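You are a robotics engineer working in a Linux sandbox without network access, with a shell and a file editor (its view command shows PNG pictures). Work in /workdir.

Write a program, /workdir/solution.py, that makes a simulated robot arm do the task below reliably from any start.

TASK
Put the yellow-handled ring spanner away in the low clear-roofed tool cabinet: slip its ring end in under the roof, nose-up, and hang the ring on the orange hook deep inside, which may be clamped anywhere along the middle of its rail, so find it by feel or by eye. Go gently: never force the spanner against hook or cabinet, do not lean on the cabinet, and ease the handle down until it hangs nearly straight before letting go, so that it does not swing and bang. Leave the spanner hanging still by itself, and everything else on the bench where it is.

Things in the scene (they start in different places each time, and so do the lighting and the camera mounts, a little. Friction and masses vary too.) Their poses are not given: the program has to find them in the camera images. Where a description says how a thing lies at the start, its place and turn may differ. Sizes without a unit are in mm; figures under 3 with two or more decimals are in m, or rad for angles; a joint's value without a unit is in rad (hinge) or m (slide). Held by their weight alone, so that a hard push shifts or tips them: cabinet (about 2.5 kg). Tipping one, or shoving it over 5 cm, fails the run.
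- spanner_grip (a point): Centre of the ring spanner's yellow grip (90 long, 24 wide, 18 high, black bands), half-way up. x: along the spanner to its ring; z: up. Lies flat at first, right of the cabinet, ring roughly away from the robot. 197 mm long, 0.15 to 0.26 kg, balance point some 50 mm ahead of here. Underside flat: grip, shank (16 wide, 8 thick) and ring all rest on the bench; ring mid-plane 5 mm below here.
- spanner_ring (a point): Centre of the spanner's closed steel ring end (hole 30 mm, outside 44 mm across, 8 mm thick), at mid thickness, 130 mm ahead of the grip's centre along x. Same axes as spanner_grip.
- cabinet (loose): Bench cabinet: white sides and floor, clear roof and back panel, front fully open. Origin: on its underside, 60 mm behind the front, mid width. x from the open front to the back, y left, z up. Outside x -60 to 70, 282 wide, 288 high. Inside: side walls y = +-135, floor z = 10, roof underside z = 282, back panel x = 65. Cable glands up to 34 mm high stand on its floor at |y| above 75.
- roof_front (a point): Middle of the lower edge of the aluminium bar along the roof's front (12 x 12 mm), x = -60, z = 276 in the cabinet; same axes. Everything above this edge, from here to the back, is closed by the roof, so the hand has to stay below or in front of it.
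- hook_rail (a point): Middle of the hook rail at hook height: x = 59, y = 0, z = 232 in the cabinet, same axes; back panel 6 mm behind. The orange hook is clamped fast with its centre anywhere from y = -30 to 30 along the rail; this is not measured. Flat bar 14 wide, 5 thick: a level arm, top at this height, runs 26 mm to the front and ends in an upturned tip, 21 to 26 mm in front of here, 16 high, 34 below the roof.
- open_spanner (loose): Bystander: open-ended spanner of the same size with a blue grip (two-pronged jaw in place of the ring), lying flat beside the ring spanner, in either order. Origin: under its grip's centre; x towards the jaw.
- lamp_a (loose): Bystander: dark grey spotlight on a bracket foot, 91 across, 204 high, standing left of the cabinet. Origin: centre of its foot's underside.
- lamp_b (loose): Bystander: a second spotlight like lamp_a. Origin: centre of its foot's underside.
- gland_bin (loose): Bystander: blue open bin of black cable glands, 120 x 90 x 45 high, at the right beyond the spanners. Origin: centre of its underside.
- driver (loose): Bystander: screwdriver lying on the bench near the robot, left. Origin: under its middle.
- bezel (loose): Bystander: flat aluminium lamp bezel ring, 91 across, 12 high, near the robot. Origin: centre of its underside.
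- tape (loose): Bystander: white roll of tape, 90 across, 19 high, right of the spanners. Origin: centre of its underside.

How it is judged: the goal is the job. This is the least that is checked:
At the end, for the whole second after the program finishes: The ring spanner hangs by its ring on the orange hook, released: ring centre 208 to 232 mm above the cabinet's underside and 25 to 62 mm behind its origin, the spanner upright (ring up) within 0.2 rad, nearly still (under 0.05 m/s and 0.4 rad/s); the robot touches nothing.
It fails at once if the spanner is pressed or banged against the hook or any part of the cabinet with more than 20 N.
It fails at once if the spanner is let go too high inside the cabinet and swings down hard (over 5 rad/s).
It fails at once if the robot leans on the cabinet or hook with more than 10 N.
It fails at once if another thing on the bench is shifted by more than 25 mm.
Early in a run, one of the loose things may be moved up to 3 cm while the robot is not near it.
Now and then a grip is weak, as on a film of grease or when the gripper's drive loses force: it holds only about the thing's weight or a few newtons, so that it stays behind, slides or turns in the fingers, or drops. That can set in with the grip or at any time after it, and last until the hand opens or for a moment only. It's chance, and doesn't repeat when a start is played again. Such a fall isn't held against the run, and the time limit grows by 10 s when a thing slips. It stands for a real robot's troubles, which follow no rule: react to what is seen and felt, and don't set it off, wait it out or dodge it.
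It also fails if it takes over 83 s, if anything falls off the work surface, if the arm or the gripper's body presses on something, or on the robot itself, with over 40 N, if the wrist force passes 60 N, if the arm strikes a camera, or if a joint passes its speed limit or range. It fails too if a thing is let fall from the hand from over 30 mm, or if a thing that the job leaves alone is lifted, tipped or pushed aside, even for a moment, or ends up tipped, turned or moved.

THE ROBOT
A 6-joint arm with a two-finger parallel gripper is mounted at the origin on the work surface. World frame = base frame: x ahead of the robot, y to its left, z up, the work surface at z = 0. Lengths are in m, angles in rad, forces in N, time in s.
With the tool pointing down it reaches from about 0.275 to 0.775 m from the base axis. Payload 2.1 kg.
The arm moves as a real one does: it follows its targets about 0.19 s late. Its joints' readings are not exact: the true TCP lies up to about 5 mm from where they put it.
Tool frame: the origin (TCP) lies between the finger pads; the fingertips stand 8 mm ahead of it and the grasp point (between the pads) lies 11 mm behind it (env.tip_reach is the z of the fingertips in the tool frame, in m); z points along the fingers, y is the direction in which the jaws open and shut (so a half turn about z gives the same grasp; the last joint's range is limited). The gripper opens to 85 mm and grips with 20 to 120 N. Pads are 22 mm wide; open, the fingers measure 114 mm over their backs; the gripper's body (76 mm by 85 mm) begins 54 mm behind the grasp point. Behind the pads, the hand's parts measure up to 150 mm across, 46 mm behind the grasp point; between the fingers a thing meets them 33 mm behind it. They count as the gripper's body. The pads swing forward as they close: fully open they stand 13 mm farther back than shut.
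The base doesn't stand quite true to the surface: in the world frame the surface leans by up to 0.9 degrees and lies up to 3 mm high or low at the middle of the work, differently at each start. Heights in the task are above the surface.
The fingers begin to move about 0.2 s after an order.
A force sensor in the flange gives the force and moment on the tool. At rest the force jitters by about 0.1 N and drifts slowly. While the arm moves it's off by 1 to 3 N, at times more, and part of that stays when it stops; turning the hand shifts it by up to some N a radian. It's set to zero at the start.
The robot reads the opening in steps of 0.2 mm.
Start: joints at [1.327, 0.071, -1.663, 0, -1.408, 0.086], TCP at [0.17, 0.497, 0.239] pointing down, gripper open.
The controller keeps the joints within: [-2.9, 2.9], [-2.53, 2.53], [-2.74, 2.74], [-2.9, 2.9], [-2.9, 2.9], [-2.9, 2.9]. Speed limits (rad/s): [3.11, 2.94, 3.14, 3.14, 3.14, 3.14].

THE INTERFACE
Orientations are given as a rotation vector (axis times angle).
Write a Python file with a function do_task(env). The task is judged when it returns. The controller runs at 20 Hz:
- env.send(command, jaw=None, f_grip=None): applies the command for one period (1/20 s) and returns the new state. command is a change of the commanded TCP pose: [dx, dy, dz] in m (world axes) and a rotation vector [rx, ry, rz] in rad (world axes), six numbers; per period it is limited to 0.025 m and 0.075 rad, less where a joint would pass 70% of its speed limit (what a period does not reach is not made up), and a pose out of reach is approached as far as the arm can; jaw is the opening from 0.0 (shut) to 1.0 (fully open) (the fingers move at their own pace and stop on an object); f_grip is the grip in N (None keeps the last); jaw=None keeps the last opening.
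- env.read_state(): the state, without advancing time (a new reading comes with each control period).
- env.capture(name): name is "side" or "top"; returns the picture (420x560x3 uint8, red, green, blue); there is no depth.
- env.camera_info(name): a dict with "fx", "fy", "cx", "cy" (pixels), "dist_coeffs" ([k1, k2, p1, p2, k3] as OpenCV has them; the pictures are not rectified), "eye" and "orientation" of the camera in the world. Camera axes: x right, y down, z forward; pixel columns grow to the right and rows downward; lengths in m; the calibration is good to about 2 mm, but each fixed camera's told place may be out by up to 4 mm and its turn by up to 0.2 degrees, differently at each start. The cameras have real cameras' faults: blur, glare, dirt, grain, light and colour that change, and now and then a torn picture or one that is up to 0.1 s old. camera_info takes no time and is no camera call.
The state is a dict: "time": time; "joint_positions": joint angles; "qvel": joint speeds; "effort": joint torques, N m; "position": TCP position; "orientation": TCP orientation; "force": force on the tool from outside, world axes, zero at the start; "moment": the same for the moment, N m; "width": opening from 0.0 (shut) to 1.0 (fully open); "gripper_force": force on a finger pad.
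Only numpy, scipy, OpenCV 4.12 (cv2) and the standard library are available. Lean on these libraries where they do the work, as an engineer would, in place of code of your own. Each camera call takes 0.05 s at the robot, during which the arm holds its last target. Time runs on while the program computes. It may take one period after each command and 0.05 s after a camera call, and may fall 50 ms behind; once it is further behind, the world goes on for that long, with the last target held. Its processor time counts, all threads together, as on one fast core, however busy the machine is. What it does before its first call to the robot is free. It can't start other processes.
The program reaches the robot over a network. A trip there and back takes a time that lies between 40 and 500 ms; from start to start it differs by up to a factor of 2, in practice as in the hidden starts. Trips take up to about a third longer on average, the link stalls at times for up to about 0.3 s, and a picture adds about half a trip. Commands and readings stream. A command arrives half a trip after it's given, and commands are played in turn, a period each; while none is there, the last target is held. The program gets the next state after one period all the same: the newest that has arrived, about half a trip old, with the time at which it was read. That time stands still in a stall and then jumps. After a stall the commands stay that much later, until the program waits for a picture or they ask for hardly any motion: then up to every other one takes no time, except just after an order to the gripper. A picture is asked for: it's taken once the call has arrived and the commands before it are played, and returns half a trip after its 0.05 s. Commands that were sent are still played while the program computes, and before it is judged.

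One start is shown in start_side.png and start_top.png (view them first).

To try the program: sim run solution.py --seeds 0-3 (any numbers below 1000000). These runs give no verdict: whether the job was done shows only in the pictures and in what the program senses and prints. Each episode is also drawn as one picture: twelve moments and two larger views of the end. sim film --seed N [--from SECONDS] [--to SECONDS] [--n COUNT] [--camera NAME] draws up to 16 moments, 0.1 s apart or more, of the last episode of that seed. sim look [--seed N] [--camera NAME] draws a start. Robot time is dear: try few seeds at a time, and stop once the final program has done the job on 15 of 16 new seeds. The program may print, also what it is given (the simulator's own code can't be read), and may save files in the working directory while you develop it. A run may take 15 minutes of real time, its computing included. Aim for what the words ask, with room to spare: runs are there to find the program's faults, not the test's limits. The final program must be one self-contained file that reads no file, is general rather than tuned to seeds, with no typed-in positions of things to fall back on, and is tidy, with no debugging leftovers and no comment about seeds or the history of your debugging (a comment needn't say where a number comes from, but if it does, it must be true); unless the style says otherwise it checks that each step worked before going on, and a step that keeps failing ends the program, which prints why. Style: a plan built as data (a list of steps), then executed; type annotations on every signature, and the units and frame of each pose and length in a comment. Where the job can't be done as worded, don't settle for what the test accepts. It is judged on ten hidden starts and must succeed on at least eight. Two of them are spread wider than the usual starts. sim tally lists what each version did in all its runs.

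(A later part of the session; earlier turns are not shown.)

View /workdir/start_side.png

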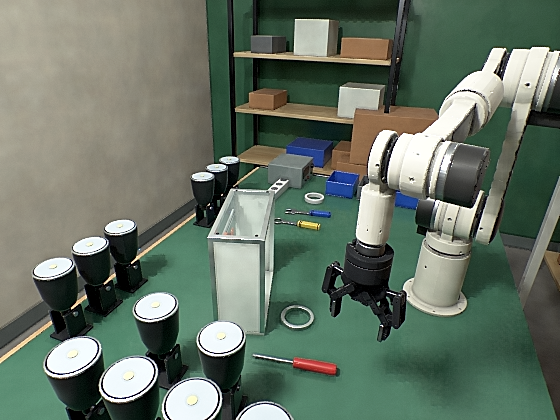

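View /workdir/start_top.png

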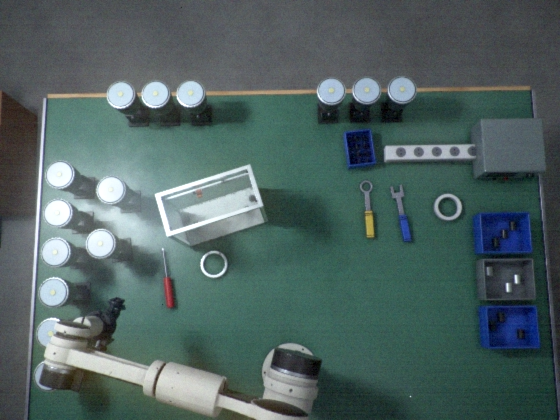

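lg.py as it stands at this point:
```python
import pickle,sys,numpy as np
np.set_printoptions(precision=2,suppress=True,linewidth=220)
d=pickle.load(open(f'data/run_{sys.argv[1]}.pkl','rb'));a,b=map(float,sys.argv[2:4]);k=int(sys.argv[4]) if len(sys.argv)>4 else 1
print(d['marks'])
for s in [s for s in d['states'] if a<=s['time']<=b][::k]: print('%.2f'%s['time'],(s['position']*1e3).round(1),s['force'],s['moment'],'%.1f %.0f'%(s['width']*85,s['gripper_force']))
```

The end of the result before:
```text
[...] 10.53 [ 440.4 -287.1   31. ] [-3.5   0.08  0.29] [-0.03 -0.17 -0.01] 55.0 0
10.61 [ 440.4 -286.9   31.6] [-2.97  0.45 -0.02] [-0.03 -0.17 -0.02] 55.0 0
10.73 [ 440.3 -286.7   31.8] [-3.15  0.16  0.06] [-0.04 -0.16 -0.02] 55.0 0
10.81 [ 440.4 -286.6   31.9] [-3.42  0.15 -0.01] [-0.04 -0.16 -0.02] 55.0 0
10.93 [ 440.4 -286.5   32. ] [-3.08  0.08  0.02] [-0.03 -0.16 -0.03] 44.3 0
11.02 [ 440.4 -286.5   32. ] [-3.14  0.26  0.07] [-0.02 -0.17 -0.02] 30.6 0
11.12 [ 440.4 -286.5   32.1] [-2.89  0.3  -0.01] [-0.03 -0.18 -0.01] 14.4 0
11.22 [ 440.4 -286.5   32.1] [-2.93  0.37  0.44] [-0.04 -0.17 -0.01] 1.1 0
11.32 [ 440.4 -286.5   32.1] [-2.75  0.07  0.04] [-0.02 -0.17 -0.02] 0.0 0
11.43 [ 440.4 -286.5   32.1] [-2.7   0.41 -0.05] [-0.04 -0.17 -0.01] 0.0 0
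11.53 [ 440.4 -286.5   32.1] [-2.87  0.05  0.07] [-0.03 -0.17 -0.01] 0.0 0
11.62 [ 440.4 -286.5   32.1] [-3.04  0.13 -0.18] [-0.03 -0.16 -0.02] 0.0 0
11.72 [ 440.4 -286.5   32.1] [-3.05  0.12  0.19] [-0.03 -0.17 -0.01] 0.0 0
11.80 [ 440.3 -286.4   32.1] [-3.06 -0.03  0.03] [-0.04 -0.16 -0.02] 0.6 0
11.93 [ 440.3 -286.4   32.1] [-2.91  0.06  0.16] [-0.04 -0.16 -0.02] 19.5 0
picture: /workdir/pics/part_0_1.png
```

```bash
cd /workdir; sim film --seed 1 --from 2.5 --to 6.2 --n 16 --camera top
```

```text
picture: /workdir/pics/part_1_1.png
```

View /workdir/pics/part_1_1.png

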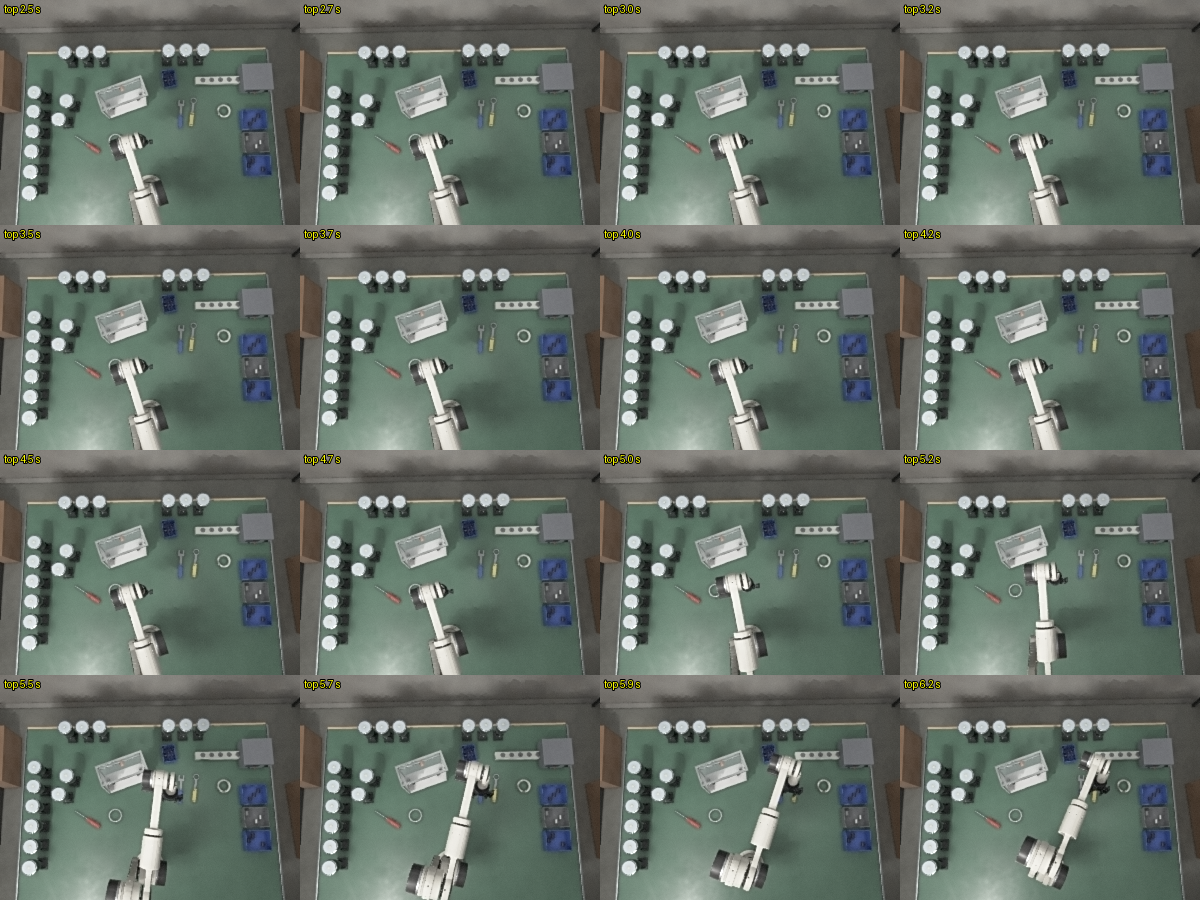

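```bash
cd /workdir; python3 lg.py 21837 32.5 35 1 | cut -c1-100; python3 lg.py 21837 49.5 57 2| cut -c1-100;  python3 lg.py 23590 62.6 66 2| cut -c1-100
```

```text
[('survey', 4), ('look', 44), ('pick', 61), ('show', 282), ('enter', 385), ('thread', 446), ('ease d
32.57 [519.6  64.4 156.3] [-1.45 -0.65 -2.28] [-0.01  0.47 -0.02] 21.7 78
32.62 [519.6  64.4 156.2] [-1.94 -1.19 -2.1 ] [-0.01  0.46 -0.01] 21.7 78
32.67 [519.6  64.4 156. ] [-1.45 -0.66 -2.22] [-0.    0.46 -0.02] 21.7 78
32.73 [519.6  64.4 155.9] [-1.69 -0.66 -1.79] [ 0.    0.47 -0.02] 21.7 78
32.75 [519.6  64.4 155.8] [-1.42 -0.94 -2.04] [-0.01  0.46 -0.02] 21.7 78
32.79 [519.6  64.4 155.7] [-1.37 -0.71 -2.18] [-0.01  0.46 -0.01] 21.7 78
32.87 [519.6  64.4 155.5] [-1.72 -0.8  -2.23] [-0.01  0.47 -0.01] 21.7 78
32.92 [519.6  64.4 155.4] [-2.05 -0.87 -1.99] [-0.01  0.47 -0.03] 21.7 78
32.97 [519.6  64.4 155.2] [-1.63 -0.66 -2.34] [-0.01  0.47 -0.03] 21.7 78
33.00 [519.6  64.4 155.1] [-1.22 -0.75 -1.93] [-0.01  0.47 -0.02] 21.7 78
33.08 [519.6  64.4 154.9] [-1.51 -0.97 -1.86] [-0.01  0.46 -0.02] 21.7 78
33.12 [519.6  64.4 154.7] [-1.83 -1.05 -2.16] [-0.01  0.47 -0.01] 21.7 78
33.17 [519.6  64.4 154.6] [-1.67 -0.83 -2.14] [-0.01  0.47 -0.01] 21.7 78
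33.22 [519.6  64.4 154.5] [-1.62 -0.75 -2.15] [-0.01  0.47 -0.02] 21.7 78
33.27 [519.6  64.4 154.3] [-1.5  -0.94 -2.3 ] [-0.01  0.47 -0.02] 21.7 78
33.33 [519.6  64.4 154.1] [-1.58 -0.72 -2.22] [-0.02  0.46 -0.02] 21.7 78
33.35 [519.6  64.4 154.1] [-1.26 -0.97 -1.96] [-0.02  0.46 -0.01] 21.7 78
33.40 [519.6  64.4 153.9] [-1.74 -0.89 -1.91] [-0.    0.47 -0.03] 21.7 78
33.48 [519.6  64.4 153.7] [-1.46 -0.77 -1.96] [-0.01  0.46 -0.02] 21.7 78
33.51 [519.6  64.4 153.6] [-1.59 -0.79 -2.08] [-0.01  0.47 -0.02] 21.7 78
33.53 [519.6  64.4 153.5] [-1.72 -0.71 -1.82] [-0.01  0.47 -0.02] 21.7 78
33.62 [519.6  64.4 153.3] [-1.72 -0.69 -1.87] [-0.01  0.47 -0.01] 21.7 78
33.66 [519.6  64.4 153.1] [-1.24 -0.8  -1.88] [-0.01  0.46 -0.02] 21.7 78
33.72 [519.6  64.3 153. ] [-1.75 -0.79 -1.86] [-0.    0.46 -0.02] 21.7 78
33.77 [519.6  64.3 152.8] [-1.4  -0.55 -1.68] [-0.01  0.44 -0.01] 21.7 78
33.80 [519.6  64.3 152.7] [-1.28 -0.84 -1.49] [-0.01  0.44 -0.02] 21.7 78
33.86 [519.6  64.3 152.6] [-1.71 -0.81 -1.71] [-0.01  0.41 -0.02] 21.7 78
33.90 [519.7  64.3 152.5] [-1.51 -1.01 -1.47] [-0.01  0.4  -0.02] 21.7 78
33.96 [519.7  64.4 152.3] [-1.46 -1.25 -1.58] [-0.    0.36 -0.02] 21.7 79
34.01 [519.7  64.4 152.2] [-1.14 -0.74 -1.48] [-0.01  0.34 -0.02] 21.7 79
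34.06 [519.7  64.4 152.1] [-0.88 -0.99 -1.09] [ 0.    0.29 -0.02] 21.7 79
34.12 [519.7  64.4 151.9] [-0.96 -0.69 -0.97] [ 0.    0.26 -0.01] 21.7 79
34.17 [519.8  64.4 151.8] [-1.15 -1.15 -0.91] [ 0.01  0.22 -0.01] 21.7 79
34.22 [519.8  64.4 151.6] [-0.56 -0.51 -1.08] [ 0.01  0.18 -0.  ] 21.7 79
34.27 [519.8  64.4 151.5] [-0.48 -0.76 -0.82] [0.02 0.15 0.  ] 21.7 79
34.33 [519.8  64.4 151.4] [-0.52 -0.61 -0.42] [ 0.02  0.09 -0.  ] 21.7 79
34.38 [519.8  64.4 151.2] [-0.6  -0.84  0.18] [0.03 0.05 0.  ] 21.7 79
34.42 [519.8  64.4 151.1] [-0.66 -0.76  0.17] [0.04 0.01 0.  ] 21.7 79
34.46 [519.8  64.4 151. ] [-0.23 -0.79 -0.03] [ 0.04 -0.03  0.02] 21.7 79
34.47 [519.8  64.4 151. ] [-0.04 -0.5  -0.1 ] [ 0.03 -0.03  0.02] 21.7 79
34.47 [519.8  64.4 151. ] [-0.04 -0.5  -0.1 ] [ 0.03 -0.03  0.02] 21.7 79
34.59 [519.8  64.4 151. ] [-0.19  0.09 -0.44] [ 0.04 -0.06  0.05] 21.7 79
34.67 [519.7  64.3 151.7] [-1.67 -0.49 -1.43] [0.05 0.33 0.07] 21.7 79
34.73 [519.8  64.3 152.1] [-1.27 -0.56 -1.67] [0.03 0.39 0.05] 21.7 79
34.77 [519.9  64.3 152.4] [-1.49 -0.43 -2.35] [0.03 0.41 0.03] 21.7 78
34.82 [519.9  64.3 152.8] [-1.39 -0.83 -2.54] [0.01 0.45 0.01] 21.7 78
34.87 [519.9  64.2 153.4] [-1.42 -1.05 -2.46] [-0.    0.48 -0.01] 21.7 78
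34.92 [519.9  64.2 154.4] [-1.6  -1.01 -2.87] [-0.01  0.47 -0.01] 21.7 78
34.97 [519.9  64.2 155.1] [-1.83 -0.5  -2.82] [-0.    0.47 -0.01] 21.7 78
[('survey', 4), ('look', 44), ('pick', 61), ('show', 282), ('enter', 385), ('thread', 446), ('ease d
49.52 [640.3  67.1  90.6] [-1.41 -0.99 -3.38] [-0.02  1.06 -0.01] 21.7 79
49.62 [640.3  67.1  90.5] [-1.5  -0.79 -3.39] [-0.01  1.07 -0.  ] 21.7 79
49.73 [640.3  67.2  90.5] [-1.34 -0.67 -3.33] [-0.01  1.06 -0.  ] 21.7 79
49.83 [640.3  67.2  90.5] [-1.6  -0.57 -3.28] [-0.02  1.05 -0.01] 21.7 79
49.92 [640.3  67.2  90.5] [-1.53 -0.87 -3.13] [-0.01  1.06 -0.01] 21.7 79
50.01 [640.3  67.2  90.5] [-1.33 -1.1  -3.09] [-0.02  1.07  0.01] 21.7 79
50.12 [640.3  67.1  90.4] [-1.51 -0.87 -3.19] [-0.02  1.06 -0.01] 21.7 79
50.23 [640.3  67.1  89.9] [-1.15 -0.92 -2.9 ] [-0.01  1.06  0.  ] 21.7 79
50.32 [640.2  67.   89.5] [-1.45 -0.61 -2.79] [-0.02  1.07 -0.01] 21.7 79
50.42 [640.3  67.   89.1] [-1.52 -0.47 -2.91] [-0.03  1.06 -0.01] 21.7 79
50.52 [640.3  67.1  88.8] [-1.34 -0.37 -2.89] [-0.03  1.06  0.01] 21.7 79
50.62 [640.3  67.1  88.4] [-1.97 -0.63 -2.6 ] [-0.02  1.06 -0.01] 21.7 79
50.72 [640.3  67.1  88. ] [-1.1  -0.89 -2.87] [-0.02  1.07 -0.01] 21.7 79
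50.82 [640.3  67.1  87.8] [-1.62 -0.74 -3.07] [-0.02  1.06  0.  ] 21.7 79
50.92 [640.3  67.2  87.7] [-1.03 -0.84 -2.65] [-0.03  1.05  0.  ] 21.7 79
51.00 [640.3  67.2  87.6] [-1.29 -0.35 -2.24] [-0.02  1.07  0.  ] 21.7 79
51.12 [640.3  67.2  87.4] [-1.13 -0.34 -2.57] [-0.02  1.07  0.  ] 21.7 79
51.22 [640.3  67.2  87.3] [-1.56 -0.34 -2.9 ] [-0.02  1.07 -0.02] 21.7 79
51.31 [640.3  67.2  87.1] [-1.54 -0.53 -2.69] [-0.02  1.07 -0.01] 21.7 79
51.42 [640.3  67.2  86.9] [-1.21 -0.61 -2.63] [-0.02  1.07 -0.01] 21.7 79
51.52 [640.3  67.2  86.8] [-1.65 -0.29 -2.85] [-0.02  1.07 -0.01] 21.7 79
51.62 [640.3  67.2  86.6] [-1.39 -0.65 -2.25] [-0.01  1.07 -0.01] 21.7 79
51.73 [640.3  67.2  86.4] [-1.55 -0.68 -2.24] [-0.02  1.07  0.  ] 21.7 79
51.83 [640.3  67.2  86.3] [-1.28 -0.34 -2.97] [-0.03  1.06 -0.01] 21.7 79
51.92 [640.3  67.2  86.1] [-1.71 -0.28 -2.5 ] [-0.02  1.07 -0.01] 21.7 79
52.02 [640.3  67.2  86. ] [-1.48 -0.53 -2.7 ] [-0.02  1.07 -0.01] 21.7 79
52.12 [640.3  67.2  85.8] [-1.18 -0.55 -2.08] [-0.01  1.07 -0.  ] 21.7 79
52.21 [640.3  67.2  85.7] [-1.42 -0.7  -2.54] [-0.03  1.06 -0.  ] 21.7 79
52.33 [640.3  67.2  85.5] [-1.78 -0.64 -2.67] [-0.03  1.06 -0.  ] 21.7 79
52.42 [640.3  67.2  85.3] [-1.61 -0.54 -2.46] [-0.03  1.06 -0.  ] 21.7 79
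52.52 [640.3  67.2  85.2] [-1.08 -0.37 -2.55] [-0.03  1.07 -0.01] 21.7 79
52.58 [640.3  67.2  85.1] [-1.33 -0.57 -2.24] [-0.02  1.07  0.  ] 21.7 79
52.73 [640.3  67.2  84.9] [-1.51 -0.76 -2.62] [-0.02  1.06 -0.  ] 21.7 79
52.79 [640.3  67.2  84.7] [-1.35 -0.84 -2.39] [-0.02  1.07 -0.  ] 21.7 79
52.90 [640.3  67.2  84.6] [-1.54 -1.   -2.58] [-0.02  1.08 -0.01] 21.7 79
53.01 [640.3  67.2  84.4] [-1.45 -0.99 -2.59] [-0.03  1.07 -0.01] 21.7 79
53.12 [640.3  67.2  84.2] [-1.42 -1.13 -2.94] [-0.03  1.07 -0.01] 21.7 79
53.22 [640.3  67.2  84.1] [-1.51 -0.65 -2.39] [-0.03  1.06 -0.  ] 21.7 79
53.33 [640.3  67.2  83.9] [-1.62 -0.62 -2.05] [-0.01  1.07 -0.01] 21.7 79
53.42 [640.3  67.2  83.8] [-1.24 -0.57 -2.76] [-0.03  1.06  0.  ] 21.7 79
53.52 [640.3  67.2  83.6] [-1.5  -0.53 -2.95] [-0.02  1.07 -0.01] 21.7 79
53.62 [640.3  67.2  83.4] [-2.   -0.27 -2.65] [-0.03  1.07 -0.02] 21.7 79
53.72 [640.3  67.2  83.3] [-1.51 -0.5  -2.79] [-0.02  1.06 -0.01] 21.7 79
53.82 [640.3  67.2  83.1] [-1.58 -0.49 -2.4 ] [-0.03  1.06 -0.02] 21.7 79
53.92 [640.3  67.2  82.9] [-1.45 -0.52 -2.59] [-0.03  1.05 -0.  ] 21.7 79
54.02 [640.4  67.2  82.9] [-1.54 -0.65 -2.19] [-0.03  1.01 -0.02] 21.7 79
54.12 [640.4  67.2  82.8] [-1.49 -0.44 -1.99] [-0.02  0.92 -0.01] 21.7 79
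54.23 [640.5  67.2  82.7] [-1.58 -0.67 -1.29] [-0.02  0.82 -0.01] 21.7 79
54.32 [640.5  67.2  82.6] [-1.31 -0.99 -0.54] [-0.02  0.7  -0.01] 21.7 79
54.42 [640.6  67.2  82.6] [-1.34 -0.64  0.14] [-0.02  0.56 -0.01] 21.7 79
54.51 [640.6  67.2  82.6] [-1.08 -0.48  0.54] [-0.03  0.55 -0.02] 21.7 79
54.60 [640.6  67.2  82.6] [-1.58 -0.71  0.25] [-0.01  0.53 -0.02] 21.7 79
54.70 [640.6  67.3  82.6] [-1.7  -1.1  -0.62] [ 0.01  0.67 -0.07] 21.7 79
54.83 [640.6  67.4  82.7] [-2.02 -1.   -1.74] [ 0.03  0.87 -0.11] 21.7 79
54.92 [640.5  67.3  82.7] [-2.11 -1.08 -1.66] [ 0.    0.86 -0.06] 21.7 79
55.02 [640.4  67.3  82.7] [-1.97 -1.07 -2.19] [ 0.01  0.98 -0.09] 23.3 29
55.12 [640.5  67.3  82.9] [-2.07 -0.65 -0.15] [-0.02  0.63 -0.01] 38.8 0
55.22 [640.5  67.3  83. ] [-1.92 -0.81 -0.41] [-0.02  0.64 -0.01] 52.2 0
55.31 [640.5  67.3  82.9] [-1.55 -0.56 -0.14] [-0.02  0.64 -0.01] 55.0 0
55.40 [640.4  67.2  82.9] [-1.77 -0.67 -0.12] [-0.02  0.63 -0.01] 55.0 0
55.52 [640.4  67.2  82.8] [-1.89 -0.42 -0.45] [-0.02  0.63 -0.02] 55.0 0
55.62 [640.4  67.2  82.8] [-1.83 -0.68 -0.17] [-0.02  0.63 -0.01] 55.0 0
55.73 [640.4  67.2  82.8] [-1.97 -0.8  -0.37] [-0.02  0.62 -0.01] 55.0 0
55.82 [640.3  67.2  82.8] [-1.82 -0.8  -0.1 ] [-0.02  0.62 -0.02] 55.0 0
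55.86 [640.3  67.2  82.8] [-1.71 -0.77  0.12] [-0.02  0.62 -0.02] 55.0 0
56.02 [640.3  67.2  82.8] [-1.67 -0.85 -0.34] [-0.02  0.63 -0.02] 55.0 0
56.12 [640.3  67.2  82.8] [-1.78 -0.77 -0.23] [-0.02  0.63 -0.02] 55.0 0
56.21 [640.3  67.2  82.8] [-1.6  -0.43 -0.47] [-0.02  0.62 -0.02] 55.0 0
56.32 [639.4  67.   82.6] [-1.53 -1.47 -0.84] [-0.    0.63 -0.02] 55.0 0
56.42 [635.9  66.9  82.5] [-1.18 -0.14 -0.99] [-0.01  0.62 -0.01] 55.0 0
56.48 [633.1  66.9  82.5] [-0.77 -0.16 -1.14] [-0.    0.62 -0.01] 55.0 0
56.61 [626.3  66.9  82.8] [-1.91 -0.2  -0.01] [-0.    0.62  0.01] 55.0 0
56.70 [621.   66.8  82.9] [-1.51 -0.43 -0.16] [-0.01  0.62  0.  ] 55.0 0
56.80 [615.1  66.6  82.9] [-1.02 -1.31 -0.49] [-0.    0.61 -0.  ] 55.0 0
56.92 [607.6  66.4  82.8] [-0.84 -0.77 -0.89] [-0.02  0.64 -0.01] 55.0 0
[('survey', 4), ('look', 44), ('pick', 61), ('look', 260), ('pick', 294), ('show', 497), ('enter', 5
62.65 [618.5 154.3  77.3] [-4.4  -2.1  -5.43] [-0.24  0.87 -0.09] 21.7 78
62.76 [618.5 154.4  77.3] [-4.08 -2.14 -5.5 ] [-0.25  0.88 -0.08] 21.7 78
62.84 [618.5 154.4  77.3] [-4.05 -1.8  -5.75] [-0.25  0.87 -0.09] 21.7 78
62.94 [618.5 154.5  77.3] [-4.06 -2.04 -4.92] [-0.24  0.84 -0.08] 21.7 78
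63.05 [618.4 154.5  77.3] [-3.87 -1.98 -5.08] [-0.23  0.82 -0.06] 21.7 78
63.14 [618.3 154.5  77.2] [-4.02 -1.53 -5.2 ] [-0.24  0.82 -0.05] 21.7 78
63.26 [618.3 154.5  77.2] [-3.99 -1.68 -4.84] [-0.24  0.82 -0.05] 21.7 78
63.35 [618.3 154.5  77.2] [-4.13 -1.74 -5.18] [-0.25  0.81 -0.05] 21.7 78
63.46 [618.2 154.5  76.8] [-4.22 -1.17 -4.99] [-0.26  0.84 -0.01] 21.7 78
63.55 [617.9 154.4  76. ] [-3.93 -1.25 -5.11] [-0.27  0.87 -0.  ] 21.7 78
63.65 [617.8 154.4  75.3] [-4.23 -1.24 -4.73] [-0.28  0.88 -0.01] 21.7 78
63.75 [618.  154.4  75.1] [-4.02 -1.62 -4.41] [-0.27  0.85 -0.01] 21.7 78
63.86 [618.1 154.5  74.8] [-3.93 -1.02 -4.67] [-0.27  0.83 -0.01] 21.7 78
63.93 [618.1 154.5  74.5] [-3.96 -0.74 -5.14] [-0.27  0.83 -0.01] 21.7 78
64.06 [618.2 154.5  74.3] [-4.4  -0.99 -4.66] [-0.27  0.82  0.  ] 21.7 78
64.14 [618.2 154.5  74.3] [-4.27 -0.98 -4.38] [-0.27  0.83 -0.  ] 21.7 78
64.26 [618.2 154.5  74.3] [-4.35 -1.24 -4.88] [-0.27  0.82 -0.01] 21.7 78
64.35 [618.2 154.5  74.3] [-4.68 -1.21 -5.09] [-0.3   0.93  0.  ] 21.7 78
64.45 [618.3 154.5  74.6] [-4.14 -1.35 -5.35] [-0.31  0.93  0.  ] 21.7 78
64.54 [618.4 154.6  74.9] [-4.48 -1.36 -5.17] [-0.3   0.92  0.  ] 21.7 78
64.66 [618.5 154.6  75. ] [-4.38 -1.14 -5.15] [-0.31  0.92  0.  ] 21.7 78
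64.75 [618.5 154.6  75.1] [-3.44 -1.34 -2.39] [-0.18  0.54 -0.03] 25.3 0
64.86 [618.6 154.6  75.4] [-4.07 -0.79 -2.84] [-0.19  0.57 -0.01] 41.2 0
64.95 [618.6 154.6  75.4] [-3.49 -1.16 -3.06] [-0.19  0.57 -0.01] 54.1 0
65.05 [618.6 154.6  75.4] [-3.88 -1.04 -3.  ] [-0.19  0.57 -0.02] 55.0 0
65.16 [618.4 154.6  75.3] [-3.81 -0.62 -2.92] [-0.18  0.58 -0.01] 55.0 0
65.25 [618.4 154.5  75.2] [-3.48 -0.71 -3.18] [-0.19  0.58 -0.01] 55.0 0
65.34 [618.4 154.5  75.2] [-3.55 -0.53 -2.81] [-0.18  0.57 -0.02] 55.0 0
65.42 [618.4 154.5  75.2] [-3.59 -0.75 -3.03] [-0.19  0.57 -0.  ] 55.0 0
65.53 [618.3 154.5  75.1] [-3.4  -0.96 -3.15] [-0.19  0.58 -0.02] 55.0 0
65.62 [618.3 154.5  75.1] [-3.4  -0.64 -2.83] [-0.19  0.58 -0.02] 55.0 0
65.74 [618.3 154.5  75.1] [-3.49 -0.67 -2.98] [-0.19  0.57  0.  ] 55.0 0
65.86 [618.2 154.5  75.1] [-3.65 -0.68 -2.95] [-0.18  0.57 -0.01] 55.0 0
65.94 [617.2 154.2  74.7] [-2.74 -1.21 -2.99] [-0.18  0.57 -0.01] 55.0 0
```

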